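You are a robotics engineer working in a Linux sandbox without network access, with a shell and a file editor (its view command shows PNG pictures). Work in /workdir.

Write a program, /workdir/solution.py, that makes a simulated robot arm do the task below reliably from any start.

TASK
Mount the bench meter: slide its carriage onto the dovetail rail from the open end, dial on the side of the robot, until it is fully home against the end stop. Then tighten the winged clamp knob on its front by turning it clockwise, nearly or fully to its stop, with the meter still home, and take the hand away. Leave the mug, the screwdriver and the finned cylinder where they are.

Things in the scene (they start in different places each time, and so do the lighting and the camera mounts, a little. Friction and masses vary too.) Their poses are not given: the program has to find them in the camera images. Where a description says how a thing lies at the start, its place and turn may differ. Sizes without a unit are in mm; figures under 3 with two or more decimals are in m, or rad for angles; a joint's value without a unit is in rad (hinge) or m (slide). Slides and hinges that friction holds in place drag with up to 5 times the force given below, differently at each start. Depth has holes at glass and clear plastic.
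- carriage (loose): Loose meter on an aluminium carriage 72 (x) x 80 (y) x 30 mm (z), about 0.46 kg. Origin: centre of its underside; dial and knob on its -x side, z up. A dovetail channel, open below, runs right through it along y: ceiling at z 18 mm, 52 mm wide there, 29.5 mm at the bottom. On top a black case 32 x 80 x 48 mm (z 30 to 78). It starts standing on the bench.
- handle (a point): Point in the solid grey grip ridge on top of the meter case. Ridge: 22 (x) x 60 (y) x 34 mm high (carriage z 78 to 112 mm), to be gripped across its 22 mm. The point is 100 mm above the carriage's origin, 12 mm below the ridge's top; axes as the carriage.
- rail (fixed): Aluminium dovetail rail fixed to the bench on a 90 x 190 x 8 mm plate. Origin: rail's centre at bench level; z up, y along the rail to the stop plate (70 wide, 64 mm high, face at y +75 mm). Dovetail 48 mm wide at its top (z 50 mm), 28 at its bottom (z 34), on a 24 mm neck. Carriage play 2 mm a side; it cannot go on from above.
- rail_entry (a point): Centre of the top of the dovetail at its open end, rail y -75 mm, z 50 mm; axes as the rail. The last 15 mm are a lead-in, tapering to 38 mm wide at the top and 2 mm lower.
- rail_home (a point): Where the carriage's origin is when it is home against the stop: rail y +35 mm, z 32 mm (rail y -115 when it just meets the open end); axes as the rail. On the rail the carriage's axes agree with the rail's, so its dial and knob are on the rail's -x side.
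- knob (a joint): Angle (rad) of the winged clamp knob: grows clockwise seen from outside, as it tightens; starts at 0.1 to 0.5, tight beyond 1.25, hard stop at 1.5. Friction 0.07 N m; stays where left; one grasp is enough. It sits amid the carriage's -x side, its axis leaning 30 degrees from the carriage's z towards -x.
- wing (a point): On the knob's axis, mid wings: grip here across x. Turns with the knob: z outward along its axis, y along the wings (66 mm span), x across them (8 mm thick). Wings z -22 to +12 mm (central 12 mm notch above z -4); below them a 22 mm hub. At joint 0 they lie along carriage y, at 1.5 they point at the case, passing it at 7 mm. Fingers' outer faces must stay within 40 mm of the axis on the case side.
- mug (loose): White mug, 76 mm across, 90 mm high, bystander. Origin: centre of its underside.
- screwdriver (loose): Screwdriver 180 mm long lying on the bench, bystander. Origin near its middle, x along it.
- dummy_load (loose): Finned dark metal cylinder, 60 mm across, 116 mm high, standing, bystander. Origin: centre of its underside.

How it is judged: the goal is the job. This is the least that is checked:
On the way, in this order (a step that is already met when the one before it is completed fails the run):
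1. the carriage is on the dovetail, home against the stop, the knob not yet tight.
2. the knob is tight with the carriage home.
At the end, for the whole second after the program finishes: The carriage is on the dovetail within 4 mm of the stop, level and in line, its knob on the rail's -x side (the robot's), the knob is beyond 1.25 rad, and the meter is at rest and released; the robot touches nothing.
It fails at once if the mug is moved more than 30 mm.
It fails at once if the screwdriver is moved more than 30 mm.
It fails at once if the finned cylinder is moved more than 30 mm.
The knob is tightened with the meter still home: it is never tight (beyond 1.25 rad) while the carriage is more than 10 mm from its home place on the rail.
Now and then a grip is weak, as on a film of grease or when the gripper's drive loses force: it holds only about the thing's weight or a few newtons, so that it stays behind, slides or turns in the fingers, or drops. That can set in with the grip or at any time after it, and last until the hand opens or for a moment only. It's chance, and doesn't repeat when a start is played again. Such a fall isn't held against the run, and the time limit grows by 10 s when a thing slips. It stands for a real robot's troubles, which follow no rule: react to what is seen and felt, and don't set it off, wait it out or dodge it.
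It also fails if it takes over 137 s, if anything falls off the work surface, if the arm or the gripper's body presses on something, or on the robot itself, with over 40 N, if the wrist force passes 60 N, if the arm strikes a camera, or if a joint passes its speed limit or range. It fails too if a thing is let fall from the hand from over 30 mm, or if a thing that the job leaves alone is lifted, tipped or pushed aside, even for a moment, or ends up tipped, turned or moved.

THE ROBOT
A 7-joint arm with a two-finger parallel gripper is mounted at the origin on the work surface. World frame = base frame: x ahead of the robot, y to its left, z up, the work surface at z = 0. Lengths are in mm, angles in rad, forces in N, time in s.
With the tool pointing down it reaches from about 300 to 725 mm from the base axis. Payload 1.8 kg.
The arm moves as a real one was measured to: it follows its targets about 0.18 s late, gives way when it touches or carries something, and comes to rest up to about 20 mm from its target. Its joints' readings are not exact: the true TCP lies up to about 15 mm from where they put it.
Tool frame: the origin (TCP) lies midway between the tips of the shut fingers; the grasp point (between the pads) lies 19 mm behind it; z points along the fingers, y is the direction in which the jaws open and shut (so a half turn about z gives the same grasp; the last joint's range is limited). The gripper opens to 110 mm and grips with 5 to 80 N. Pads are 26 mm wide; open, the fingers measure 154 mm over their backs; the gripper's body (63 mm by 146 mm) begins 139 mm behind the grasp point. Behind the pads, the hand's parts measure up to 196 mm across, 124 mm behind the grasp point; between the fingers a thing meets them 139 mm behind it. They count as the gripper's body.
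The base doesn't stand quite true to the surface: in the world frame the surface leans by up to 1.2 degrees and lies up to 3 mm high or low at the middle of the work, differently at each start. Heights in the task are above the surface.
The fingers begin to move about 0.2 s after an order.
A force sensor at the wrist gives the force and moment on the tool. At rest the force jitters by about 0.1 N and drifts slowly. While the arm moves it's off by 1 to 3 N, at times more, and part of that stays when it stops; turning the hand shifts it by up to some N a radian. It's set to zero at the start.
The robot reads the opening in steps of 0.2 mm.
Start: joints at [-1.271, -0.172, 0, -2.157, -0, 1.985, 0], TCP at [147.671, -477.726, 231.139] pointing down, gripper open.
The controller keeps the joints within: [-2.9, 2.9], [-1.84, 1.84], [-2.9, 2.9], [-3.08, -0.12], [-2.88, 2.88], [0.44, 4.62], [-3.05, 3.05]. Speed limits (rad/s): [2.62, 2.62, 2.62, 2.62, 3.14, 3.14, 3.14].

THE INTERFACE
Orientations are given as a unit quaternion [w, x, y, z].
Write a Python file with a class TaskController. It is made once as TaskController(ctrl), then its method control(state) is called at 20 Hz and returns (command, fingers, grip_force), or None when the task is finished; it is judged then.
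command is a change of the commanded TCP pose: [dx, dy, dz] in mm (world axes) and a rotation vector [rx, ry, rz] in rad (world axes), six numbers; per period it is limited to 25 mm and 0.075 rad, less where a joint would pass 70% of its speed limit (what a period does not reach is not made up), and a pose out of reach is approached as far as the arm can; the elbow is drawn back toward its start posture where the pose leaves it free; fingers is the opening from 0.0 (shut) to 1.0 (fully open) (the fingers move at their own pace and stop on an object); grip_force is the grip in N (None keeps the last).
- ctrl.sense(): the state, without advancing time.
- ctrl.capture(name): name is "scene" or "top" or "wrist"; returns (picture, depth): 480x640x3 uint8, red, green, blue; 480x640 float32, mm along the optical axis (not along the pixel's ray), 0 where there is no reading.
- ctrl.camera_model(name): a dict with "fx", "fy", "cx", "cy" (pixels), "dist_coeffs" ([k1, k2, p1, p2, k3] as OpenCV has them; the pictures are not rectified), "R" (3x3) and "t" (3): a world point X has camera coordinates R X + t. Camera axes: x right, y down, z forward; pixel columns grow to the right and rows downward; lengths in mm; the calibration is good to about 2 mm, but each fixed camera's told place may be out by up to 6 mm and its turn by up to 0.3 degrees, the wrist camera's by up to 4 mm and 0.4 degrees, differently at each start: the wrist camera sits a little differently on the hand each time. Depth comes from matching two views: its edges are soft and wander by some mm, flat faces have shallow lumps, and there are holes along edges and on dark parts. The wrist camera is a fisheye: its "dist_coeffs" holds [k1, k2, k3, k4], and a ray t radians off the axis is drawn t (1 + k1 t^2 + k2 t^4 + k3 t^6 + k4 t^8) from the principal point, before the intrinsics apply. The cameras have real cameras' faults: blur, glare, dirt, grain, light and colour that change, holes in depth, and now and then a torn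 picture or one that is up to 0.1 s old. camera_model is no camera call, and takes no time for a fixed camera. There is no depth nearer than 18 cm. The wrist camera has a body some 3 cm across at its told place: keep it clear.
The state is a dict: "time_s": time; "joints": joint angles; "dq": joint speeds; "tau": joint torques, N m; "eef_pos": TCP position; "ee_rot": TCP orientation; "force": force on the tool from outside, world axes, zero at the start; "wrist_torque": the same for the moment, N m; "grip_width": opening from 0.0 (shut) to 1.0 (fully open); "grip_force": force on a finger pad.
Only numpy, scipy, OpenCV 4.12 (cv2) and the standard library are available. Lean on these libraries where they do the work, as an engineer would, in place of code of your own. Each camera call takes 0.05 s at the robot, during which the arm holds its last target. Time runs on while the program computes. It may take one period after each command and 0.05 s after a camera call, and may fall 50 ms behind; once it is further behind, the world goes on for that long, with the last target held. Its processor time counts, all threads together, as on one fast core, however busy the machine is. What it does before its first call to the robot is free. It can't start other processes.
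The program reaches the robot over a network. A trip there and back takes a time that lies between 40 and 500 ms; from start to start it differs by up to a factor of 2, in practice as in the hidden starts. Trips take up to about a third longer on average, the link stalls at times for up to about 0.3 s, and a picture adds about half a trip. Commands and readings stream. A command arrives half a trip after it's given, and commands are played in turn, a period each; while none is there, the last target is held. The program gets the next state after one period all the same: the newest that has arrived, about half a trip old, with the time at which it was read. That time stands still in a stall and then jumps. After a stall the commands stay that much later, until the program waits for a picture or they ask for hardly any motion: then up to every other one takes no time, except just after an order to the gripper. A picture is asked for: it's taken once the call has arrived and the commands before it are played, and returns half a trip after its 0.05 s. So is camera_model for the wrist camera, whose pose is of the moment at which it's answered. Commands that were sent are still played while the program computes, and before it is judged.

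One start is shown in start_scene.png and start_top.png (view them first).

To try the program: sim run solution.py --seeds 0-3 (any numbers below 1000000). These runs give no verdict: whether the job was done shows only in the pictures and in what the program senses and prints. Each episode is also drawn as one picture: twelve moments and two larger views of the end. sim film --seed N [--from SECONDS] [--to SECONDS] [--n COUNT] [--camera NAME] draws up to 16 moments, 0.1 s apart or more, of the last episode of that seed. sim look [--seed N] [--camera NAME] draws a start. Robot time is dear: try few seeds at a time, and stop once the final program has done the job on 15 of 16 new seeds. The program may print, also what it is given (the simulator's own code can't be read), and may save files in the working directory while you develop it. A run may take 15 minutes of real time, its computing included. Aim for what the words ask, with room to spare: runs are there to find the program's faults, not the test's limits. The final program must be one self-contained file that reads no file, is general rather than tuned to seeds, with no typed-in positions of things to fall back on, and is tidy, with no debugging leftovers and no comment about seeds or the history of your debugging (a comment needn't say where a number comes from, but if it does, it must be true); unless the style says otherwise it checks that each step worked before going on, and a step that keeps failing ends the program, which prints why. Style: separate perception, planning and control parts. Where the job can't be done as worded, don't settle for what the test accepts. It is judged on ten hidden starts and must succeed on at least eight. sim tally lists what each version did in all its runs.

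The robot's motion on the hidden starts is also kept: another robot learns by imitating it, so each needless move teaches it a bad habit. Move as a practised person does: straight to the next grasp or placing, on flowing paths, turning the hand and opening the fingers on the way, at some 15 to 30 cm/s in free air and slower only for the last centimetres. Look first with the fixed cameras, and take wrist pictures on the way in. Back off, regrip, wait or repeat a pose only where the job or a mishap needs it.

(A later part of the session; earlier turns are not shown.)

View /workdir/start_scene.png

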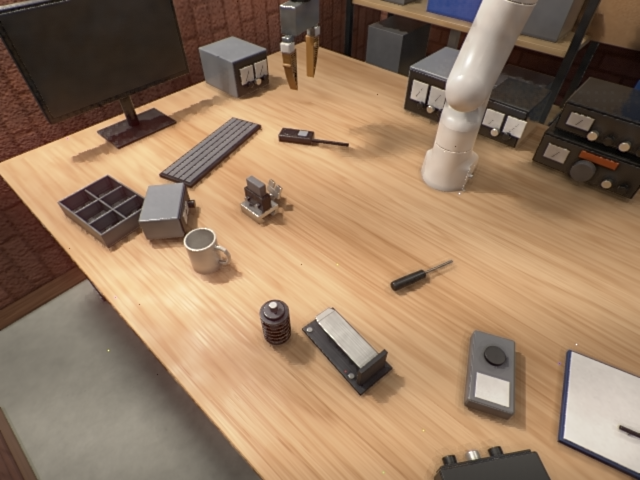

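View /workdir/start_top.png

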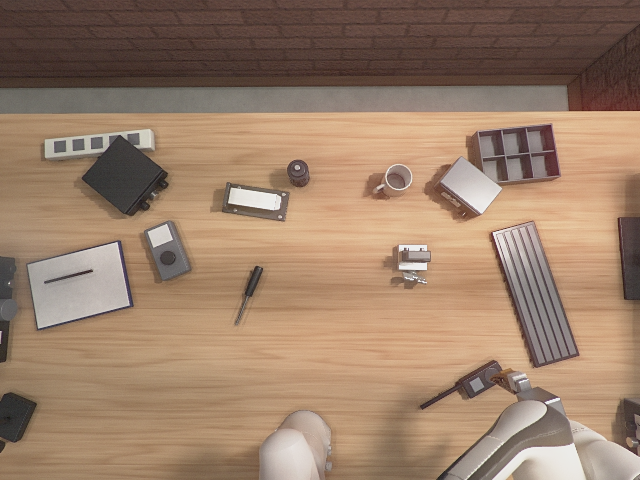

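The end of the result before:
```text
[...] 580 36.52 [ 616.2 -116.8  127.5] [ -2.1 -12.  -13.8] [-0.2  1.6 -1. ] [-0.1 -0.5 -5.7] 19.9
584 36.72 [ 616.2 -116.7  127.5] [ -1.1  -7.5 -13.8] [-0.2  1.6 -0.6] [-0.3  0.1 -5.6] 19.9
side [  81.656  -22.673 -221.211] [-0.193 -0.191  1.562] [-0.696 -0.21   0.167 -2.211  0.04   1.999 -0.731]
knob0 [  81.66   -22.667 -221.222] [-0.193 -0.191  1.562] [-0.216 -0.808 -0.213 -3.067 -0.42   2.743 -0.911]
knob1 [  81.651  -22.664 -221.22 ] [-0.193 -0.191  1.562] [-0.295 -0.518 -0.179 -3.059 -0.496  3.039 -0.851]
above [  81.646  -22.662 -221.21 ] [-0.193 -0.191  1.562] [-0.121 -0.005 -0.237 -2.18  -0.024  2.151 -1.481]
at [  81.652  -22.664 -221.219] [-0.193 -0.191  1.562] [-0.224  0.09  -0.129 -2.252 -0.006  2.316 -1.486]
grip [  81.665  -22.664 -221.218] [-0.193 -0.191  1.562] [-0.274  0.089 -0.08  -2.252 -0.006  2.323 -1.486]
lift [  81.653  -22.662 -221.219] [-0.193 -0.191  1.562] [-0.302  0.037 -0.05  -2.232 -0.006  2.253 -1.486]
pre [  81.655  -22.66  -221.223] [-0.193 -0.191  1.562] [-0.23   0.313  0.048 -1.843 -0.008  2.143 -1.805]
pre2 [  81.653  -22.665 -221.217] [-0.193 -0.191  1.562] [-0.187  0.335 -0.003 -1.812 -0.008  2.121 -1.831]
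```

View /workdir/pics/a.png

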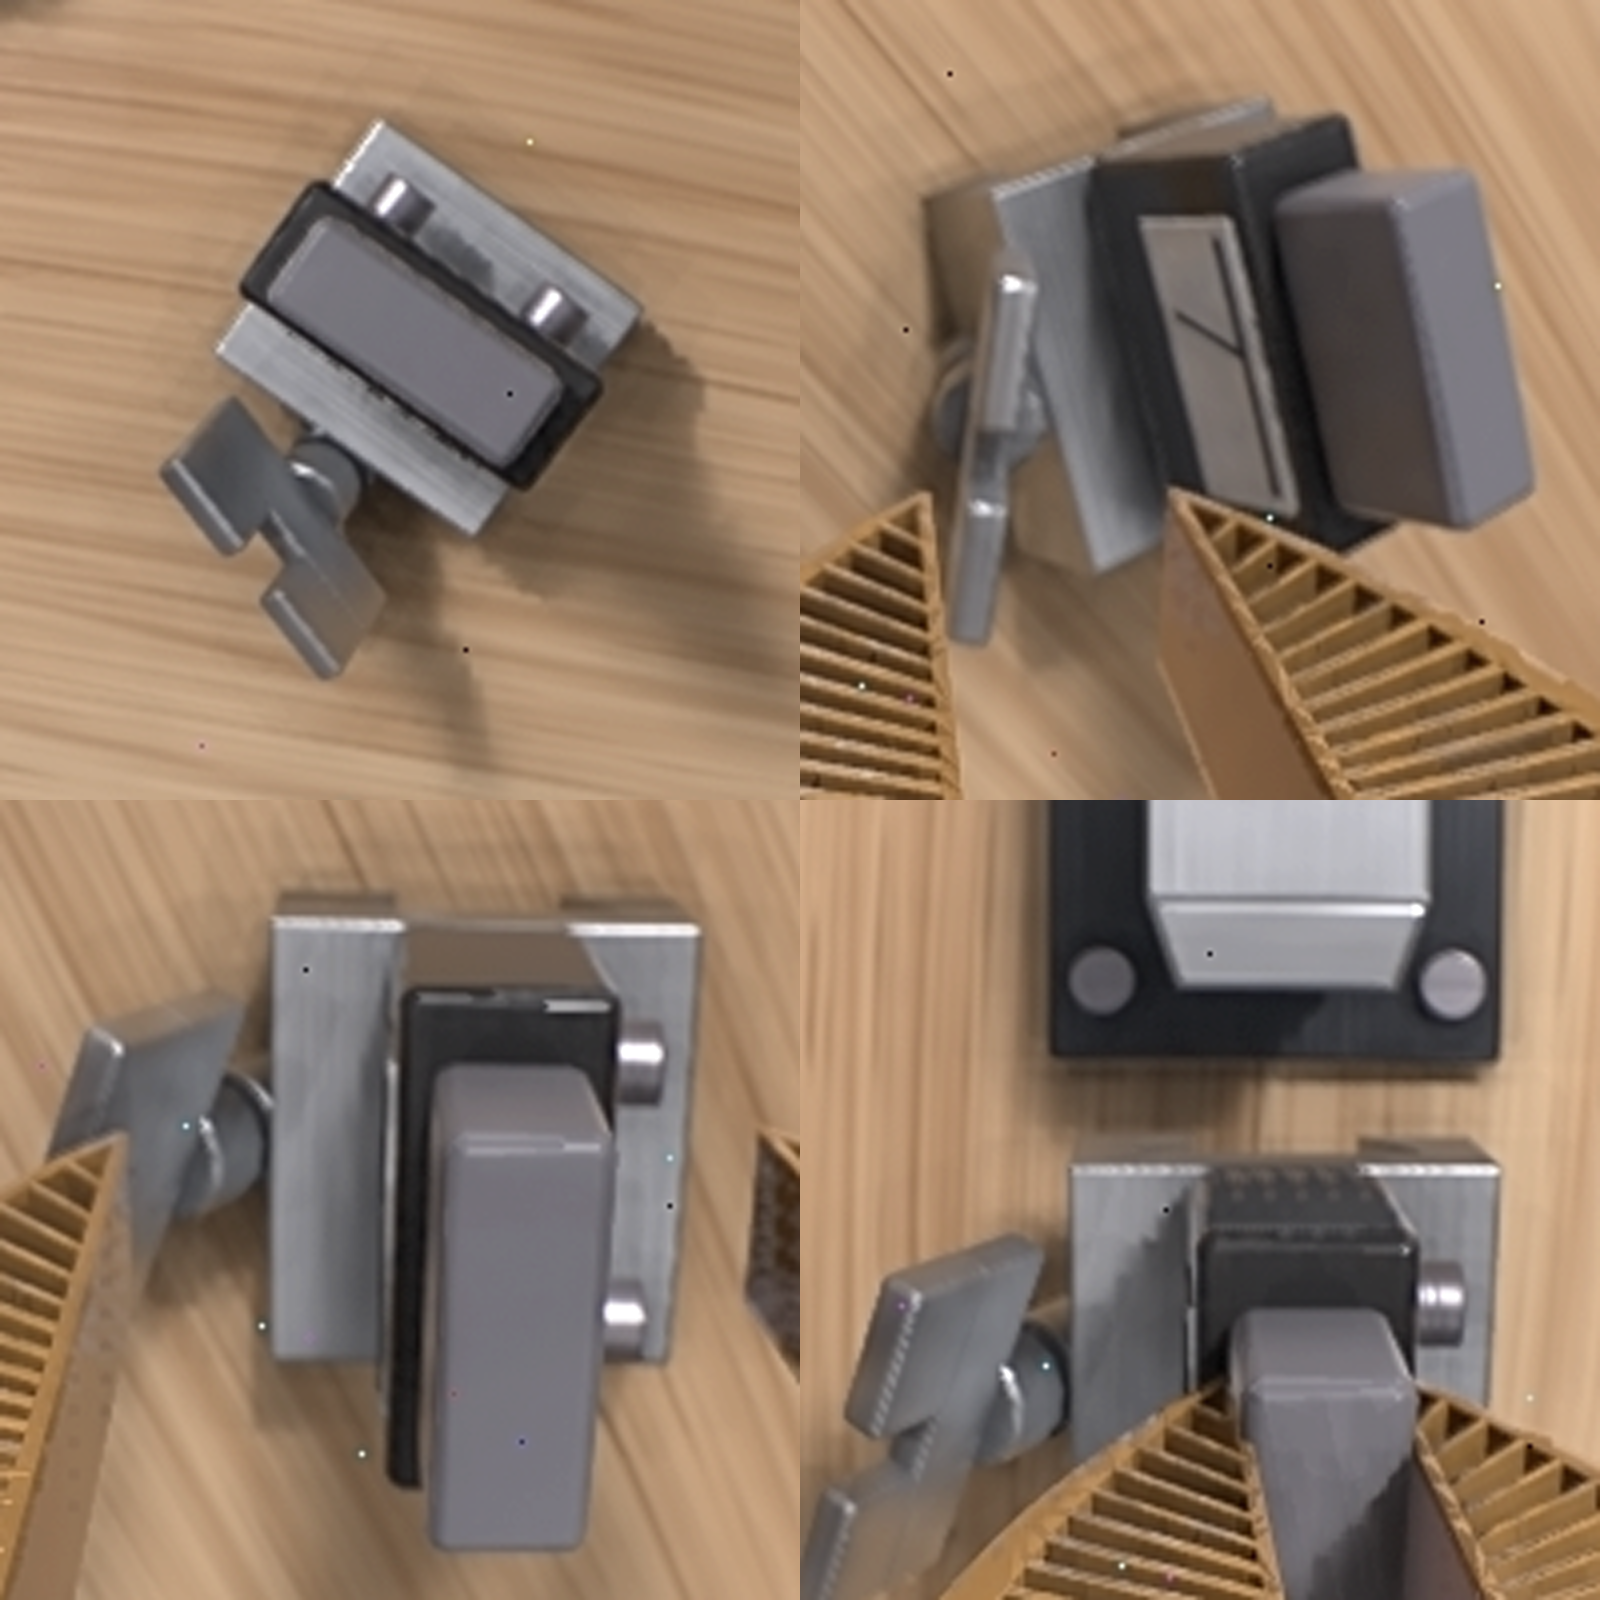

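```bash
cd /workdir; cat > dev/ident.py <<'E'
import pickle,cv2,numpy as np
from scipy.spatial.transform import Rotation as Rot
from scipy.optimize import least_squares
np.set_printoptions(precision=3,suppress=True,linewidth=200)
DH=[(0,.333,0),(0,0,-1),(0,.316,1),(.0825,0,1),(-.0825,.384,-1),(0,0,1),(.088,0,1)]
def fk(q,L):
    T=np.eye(4);Z=[];O=[]
    for (a,d,al),t in zip(DH,q):
        ca,sa=(1,0) if al==0 else (0,al);c,s=np.cos(t),np.sin(t)
        T=T@np.array([[c,-s,0,a],[s*ca,c*ca,-sa,-d*sa],[s*sa,c*sa,ca,d*ca],[0,0,0,1]]);Z.append(T[:3,2].copy());O.append(T[:3,3].copy())
    p=T[:3,3]+L*T[:3,2];Z=np.array(Z)
    return p,T[:3,:3],np.vstack([np.cross(Z,p-np.array(O)).T,Z.T])
if __name__=='__main__':
  log,pics=pickle.load(open('data/ex1.pkl','rb'))
  for s,_,_ in log[::90]:
    p,R,J=fk(s['joints'],0);print(R.T@(s['eef_pos']-p*1000),(Rot.from_matrix(R).inv()*Rot.from_quat(s['ee_rot'],scalar_first=True)).as_rotvec())
  L=(R.T@(s['eef_pos']-p*1000))[2]/1000
  t=np.array([l[0]['time_s'] for l in log]);dq=np.array([l[0]['dq'] for l in log]);F=np.array([l[0]['force'] for l in log])
  J=np.array([fk(l[0]['joints'],L)[2] for l in log]);Jf=np.array([fk(l[0]['joints'],.107)[2] for l in log])
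  for i in list(range(384,440,3))+list(range(484,504,3)):print(i,dq[i],log[i][0]['tau'])
  for trip in (.33,.38,.43):
    E=[]
    for s,_,_ in log:
        k=max(np.searchsorted(t+trip,s['time_s']+.01)-1,0)
        E.append(np.r_[(log[k][1]-s['eef_pos'])/1000,(Rot.from_matrix(log[k][2])*Rot.from_quat(s['ee_rot'],scalar_first=True).inv()).as_rotvec()])
    E=np.array(E);q=np.array([l[0]['joints'] for l in log]);acc=np.gradient(dq,axis=0)*20
    z=np.zeros(7);S=[]
    for i in range(len(q)):
        z=np.clip(z+(q[i]-q[max(i-1,0)])/.001,-1,1);S.append(z)
    S=np.array(S);ok=(np.abs(dq[:,[1,3]]).min(1)>.006)&(np.abs(dq).max(1)<.5)
    for name,JJ in(('flange',Jf),('tcp',J)):
      def res(x):
        K=np.diag(np.array([40,30,50,25,35,25,10])*x[0])+np.einsum('nij,i,nik->njk',JJ,np.r_[[400*x[1]]*3,[15*x[2]]*3],JJ)
        tau=S*x[3:10]-np.einsum('nij,ni->nj',J[:,:3],F)+acc*x[11]*np.array([1,1.5,1,1,.1,.1,.05])
        e=np.einsum('nij,nj->ni',J,np.linalg.solve(K,tau[...,None])[...,0]+dq*x[10])
        return ((e-E)*[1000,1000,1000,200,200,200])[ok].ravel()
      r=least_squares(res,np.r_[1,1,1,[.5]*7,.15,1],loss='soft_l1');print(trip,name,ok.sum(),r.x,r.fun.reshape(-1,6).std(0))
E
python3 dev/ident.py
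```

```text
[  0.   -0.  348.3] [ 0. -0. -0.]
[  0.   -0.  348.3] [ 0.  0. -0.]
[  0.   -0.  348.3] [0. 0. 0.]
[  0.   -0.  348.3] [ 0.  0. -0.]
[  0.    0.  348.3] [-0.  0.  0.]
[  0.    0.  348.3] [-0.  0.  0.]
[  0.    0.  348.3] [-0.  0.  0.]
384 [ 0. -0.  0. -0. -0. -0.  0.] [ -0.145 -46.986  -0.049  28.725   0.106   2.481  -0.533]
387 [ 0.003 -0.    -0.004  0.     0.     0.001 -0.001] [ -0.12  -47.037  -0.025  28.7     0.098   2.516  -0.489]
390 [ 0.011 -0.    -0.012  0.002  0.    -0.001 -0.001] [ -0.086 -47.003  -0.039  28.792   0.149   2.491  -0.507]
393 [ 0.014  0.007 -0.013  0.016 -0.    -0.009  0.001] [ -0.114 -46.843  -0.078  28.808   0.131   2.466  -0.482]
396 [ 0.015  0.025 -0.013  0.04  -0.001 -0.015 -0.001] [ -0.093 -46.875  -0.038  28.755   0.211   2.548  -0.513]
399 [ 0.016  0.04  -0.011  0.059  0.    -0.018  0.   ] [ -0.139 -47.108  -0.07   28.773   0.203   2.519  -0.456]
402 [ 0.015  0.046 -0.011  0.064 -0.    -0.019  0.   ] [ -0.122 -47.378  -0.115  28.796   0.239   2.459  -0.476]
405 [ 0.014  0.039 -0.01   0.054  0.001 -0.016 -0.   ] [ -0.154 -47.774  -0.081  28.731   0.299   2.462  -0.471]
408 [ 0.012  0.023 -0.01   0.032  0.    -0.01   0.   ] [ -0.143 -47.934  -0.128  28.772   0.293   2.504  -0.521]
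411 [ 0.009  0.008 -0.01   0.011 -0.001 -0.005 -0.   ] [ -0.123 -48.045  -0.12   28.777   0.316   2.483  -0.493]
414 [ 0.009 -0.    -0.009  0.001  0.    -0.003 -0.   ] [ -0.11  -48.     -0.113  28.824   0.339   2.474  -0.474]
417 [ 0.008  0.001 -0.009  0.001  0.    -0.001  0.   ] [ -0.136 -47.982  -0.166  28.828   0.326   2.476  -0.45 ]
420 [ 0.008  0.    -0.008 -0.     0.     0.     0.   ] [ -0.187 -48.056  -0.133  28.671   0.432   2.477  -0.483]
423 [ 0.005  0.001 -0.008  0.     0.    -0.002  0.001] [ -0.178 -48.358  -0.259  28.183   0.424   2.46   -0.541]
426 [ 0.     0.    -0.009  0.001  0.    -0.003 -0.005] [ -0.201 -48.779  -0.286  27.442   0.426   2.427  -0.54 ]
429 [ 0.    -0.    -0.009 -0.004 -0.     0.002 -0.01 ] [ -0.201 -49.313  -0.232  26.585   0.459   2.494  -0.478]
432 [-0.    -0.005 -0.011 -0.036  0.     0.    -0.011] [ -0.206 -50.34   -0.184  26.599   0.458   2.626  -0.561]
435 [ 0.    -0.036 -0.008 -0.066 -0.    -0.    -0.007] [ -0.134 -50.515  -0.196  26.946   0.495   2.85   -0.529]
438 [-0.001 -0.043 -0.005 -0.053 -0.     0.001 -0.004] [ -0.083 -49.99   -0.259  26.931   0.542   2.945  -0.549]
484 [ 0.003  0.001 -0.002  0.011  0.     0.    -0.   ] [ -0.091 -48.743  -0.424  28.784   0.628   2.888  -0.465]
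487 [ 0.002  0.    -0.002  0.019  0.001 -0.001 -0.001] [ -0.106 -49.054  -0.373  28.845   0.652   2.639  -0.427]
490 [ 0.001  0.    -0.002  0.023 -0.     0.    -0.   ] [ -0.055 -49.287  -0.405  28.78    0.593   2.546  -0.448]
493 [ 0.001  0.    -0.002  0.026  0.    -0.016  0.   ] [ -0.11  -49.521  -0.369  28.775   0.675   2.459  -0.501]
496 [ 0.002 -0.    -0.002  0.021  0.    -0.022  0.001] [ -0.104 -49.579  -0.447  28.804   0.665   2.413  -0.488]
499 [ 0.002 -0.    -0.001  0.009 -0.    -0.009  0.   ] [ -0.111 -49.584  -0.37   28.757   0.671   2.459  -0.457]
502 [ 0.001 -0.    -0.001  0.    -0.    -0.001 -0.   ] [ -0.131 -49.623  -0.401  28.83    0.679   2.47   -0.442]
0.33 flange 145 [ 1.843  1.006  1.117 -0.317  0.756 -0.174  1.011  0.472  0.796  0.762  0.213  1.591] [3.339 3.4   3.749 1.937 1.88  2.077]
0.33 tcp 145 [ 2.651  0.812 -0.244 -0.589  0.872 -0.016  1.406  0.544  1.074  0.464  0.22   2.162] [3.111 2.915 3.541 1.809 1.975 1.301]
0.38 flange 145 [ 1.63   1.046  1.194 -0.185  0.74  -0.099  1.077  0.456  0.765  0.762  0.17   0.987] [2.769 2.76  3.292 1.793 1.74  1.154]
0.38 tcp 145 [ 2.251  0.829  0.14  -0.436  0.93   0.078  1.411  0.581  0.993  0.54   0.171  1.462] [2.807 2.442 2.883 1.651 1.723 0.906]
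0.43 flange 145 [ 1.585  1.025  1.396 -0.04   0.89  -0.024  1.139  0.485  0.815  0.829  0.121  0.624] [2.544 2.392 2.885 1.69  1.668 0.705]
0.43 tcp 145 [ 1.999  0.841  0.45  -0.283  0.955  0.171  1.393  0.617  0.944  0.616  0.123  0.931] [2.693 2.166 2.565 1.552 1.561 0.833]
```

```bash
cd /workdir; cat > dev/ident2.py <<'E'
import sys;sys.path.insert(0,'dev')
from ident import *
def frames(q):
    T=np.eye(4);o=[]
    for (a,d,al),t in zip(DH,q):
        ca,sa=(1,0) if al==0 else (0,al);c,s=np.cos(t),np.sin(t)
        T=T@np.array([[c,-s,0,a],[s*ca,c*ca,-sa,-d*sa],[s*sa,c*sa,ca,d*ca],[0,0,0,1]]);o.append(T)
    return o
def G(q):
    T=frames(q);Y=np.zeros((7,28));up=np.array([0,0,9.81])
    for l in range(7):
        for j in range(l+1):
            z=T[j][:3,2];Y[j,4*l]=z@np.cross(T[l][:3,3]-T[j][:3,3],up)
            for k in range(3):Y[j,4*l+1+k]=z@np.cross(T[l][:3,k],up)
    return Y
log,pics=pickle.load(open('data/ex1.pkl','rb'))
t=np.array([l[0]['time_s'] for l in log]);dq=np.array([l[0]['dq'] for l in log]);F=np.array([l[0]['force'] for l in log]);q=np.array([l[0]['joints'] for l in log]);tau=np.array([l[0]['tau'] for l in log])
J=np.array([fk(x,.3483)[2] for x in q]);J0=np.array([fk(x,0)[2] for x in q]);Y=np.array([G(x) for x in q]);Jp=np.linalg.pinv(J);N=np.linalg.svd(J)[2][:,-1]
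ok=np.abs(dq).max(1)<.12
for trip in (.33,.38,.43):
    E=[]
    for s,_,_ in log:
        k=max(np.searchsorted(t+trip,s['time_s']+.01)-1,0)
        E.append(np.r_[(log[k][1]-s['eef_pos'])/1000,(Rot.from_matrix(log[k][2])*Rot.from_quat(s['ee_rot'],scalar_first=True).inv()).as_rotvec()])
    E=np.array(E);eq=np.einsum('nij,nj->ni',Jp,E);ok&=np.abs(E[:,:3]).max(1)<.025
    def res(x,full=False):
        JJ=J0+(J-J0)*x[9]
        Kx=np.einsum('nij,i,nik->njk',JJ,np.r_[[x[7]]*3,[x[8]]*3],JJ)
        u=np.einsum('nij,nj->ni',Kx,eq-x[10]*dq)+x[:7]*(eq-x[11]*dq)
        n=N*x[:7];n/=np.linalg.norm(n,axis=1)[:,None];P=np.eye(7)-n[:,:,None]*n[:,None]
        A=(P@Y)[ok].reshape(-1,28);b=np.einsum('nij,nj->ni',P,tau-u)[ok].ravel();c=np.linalg.lstsq(A,b,rcond=1e-4)[0]
        if full:return tau-Y@c
        return np.r_[A@c-b,.02*(x[:7]-x0[:7])]
    x0=np.r_[40,30,50,25,35,25,10,400,15,.3,.1,.1]
    r=least_squares(res,x0,loss='soft_l1',f_scale=.1,x_scale=x0);print(trip,ok.sum(),r.x,r.fun[:-7].reshape(-1,7).std(0))
    if trip==.38:u=res(r.x,1)+np.einsum('nij,ni->nj',J[:,:3],F)
for j in range(7):
    print(j,[np.percentile(u[(s*dq[:,j]>.006)&(s*dq[:,j]<.1),j],[20,50,80]) for s in(1,-1)])
E
python3 dev/ident2.py
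```

```text
0.33 417 [ 26.181  20.986  33.302  15.956  63.622  26.37   28.018 383.714 -11.813   0.109   0.192   0.033] [0.239 0.369 0.254 0.517 0.173 0.336 0.125]
0.38 417 [ 26.871  19.771  31.777  15.711  59.893  27.554  26.176 411.463  -9.338   0.13    0.169   0.017] [0.165 0.247 0.163 0.405 0.142 0.283 0.109]
0.43 417 [ 26.434  17.72   30.867  15.097  55.276  27.559  23.784 431.742  -6.306   0.12    0.131  -0.032] [0.168 0.216 0.169 0.368 0.121 0.257 0.103]
0 [array([-0.339, -0.151,  0.189]), array([-1.7  , -1.619, -1.497])]
1 [array([0.174, 0.631, 1.202]), array([-2.3  , -1.594, -0.483])]
2 [array([0.259, 0.368, 0.66 ]), array([-1.289, -0.842, -0.651])]
3 [array([-0.605, -0.427, -0.187]), array([-2.53 , -2.266, -1.493])]
4 [array([0.667, 0.97 , 1.053]), array([-1.48 , -0.889, -0.724])]
5 [array([0.661, 0.849, 1.077]), array([-0.667, -0.579, -0.466])]
6 [array([0.702, 0.751, 0.77 ]), array([-0.54 , -0.515, -0.493])]
```

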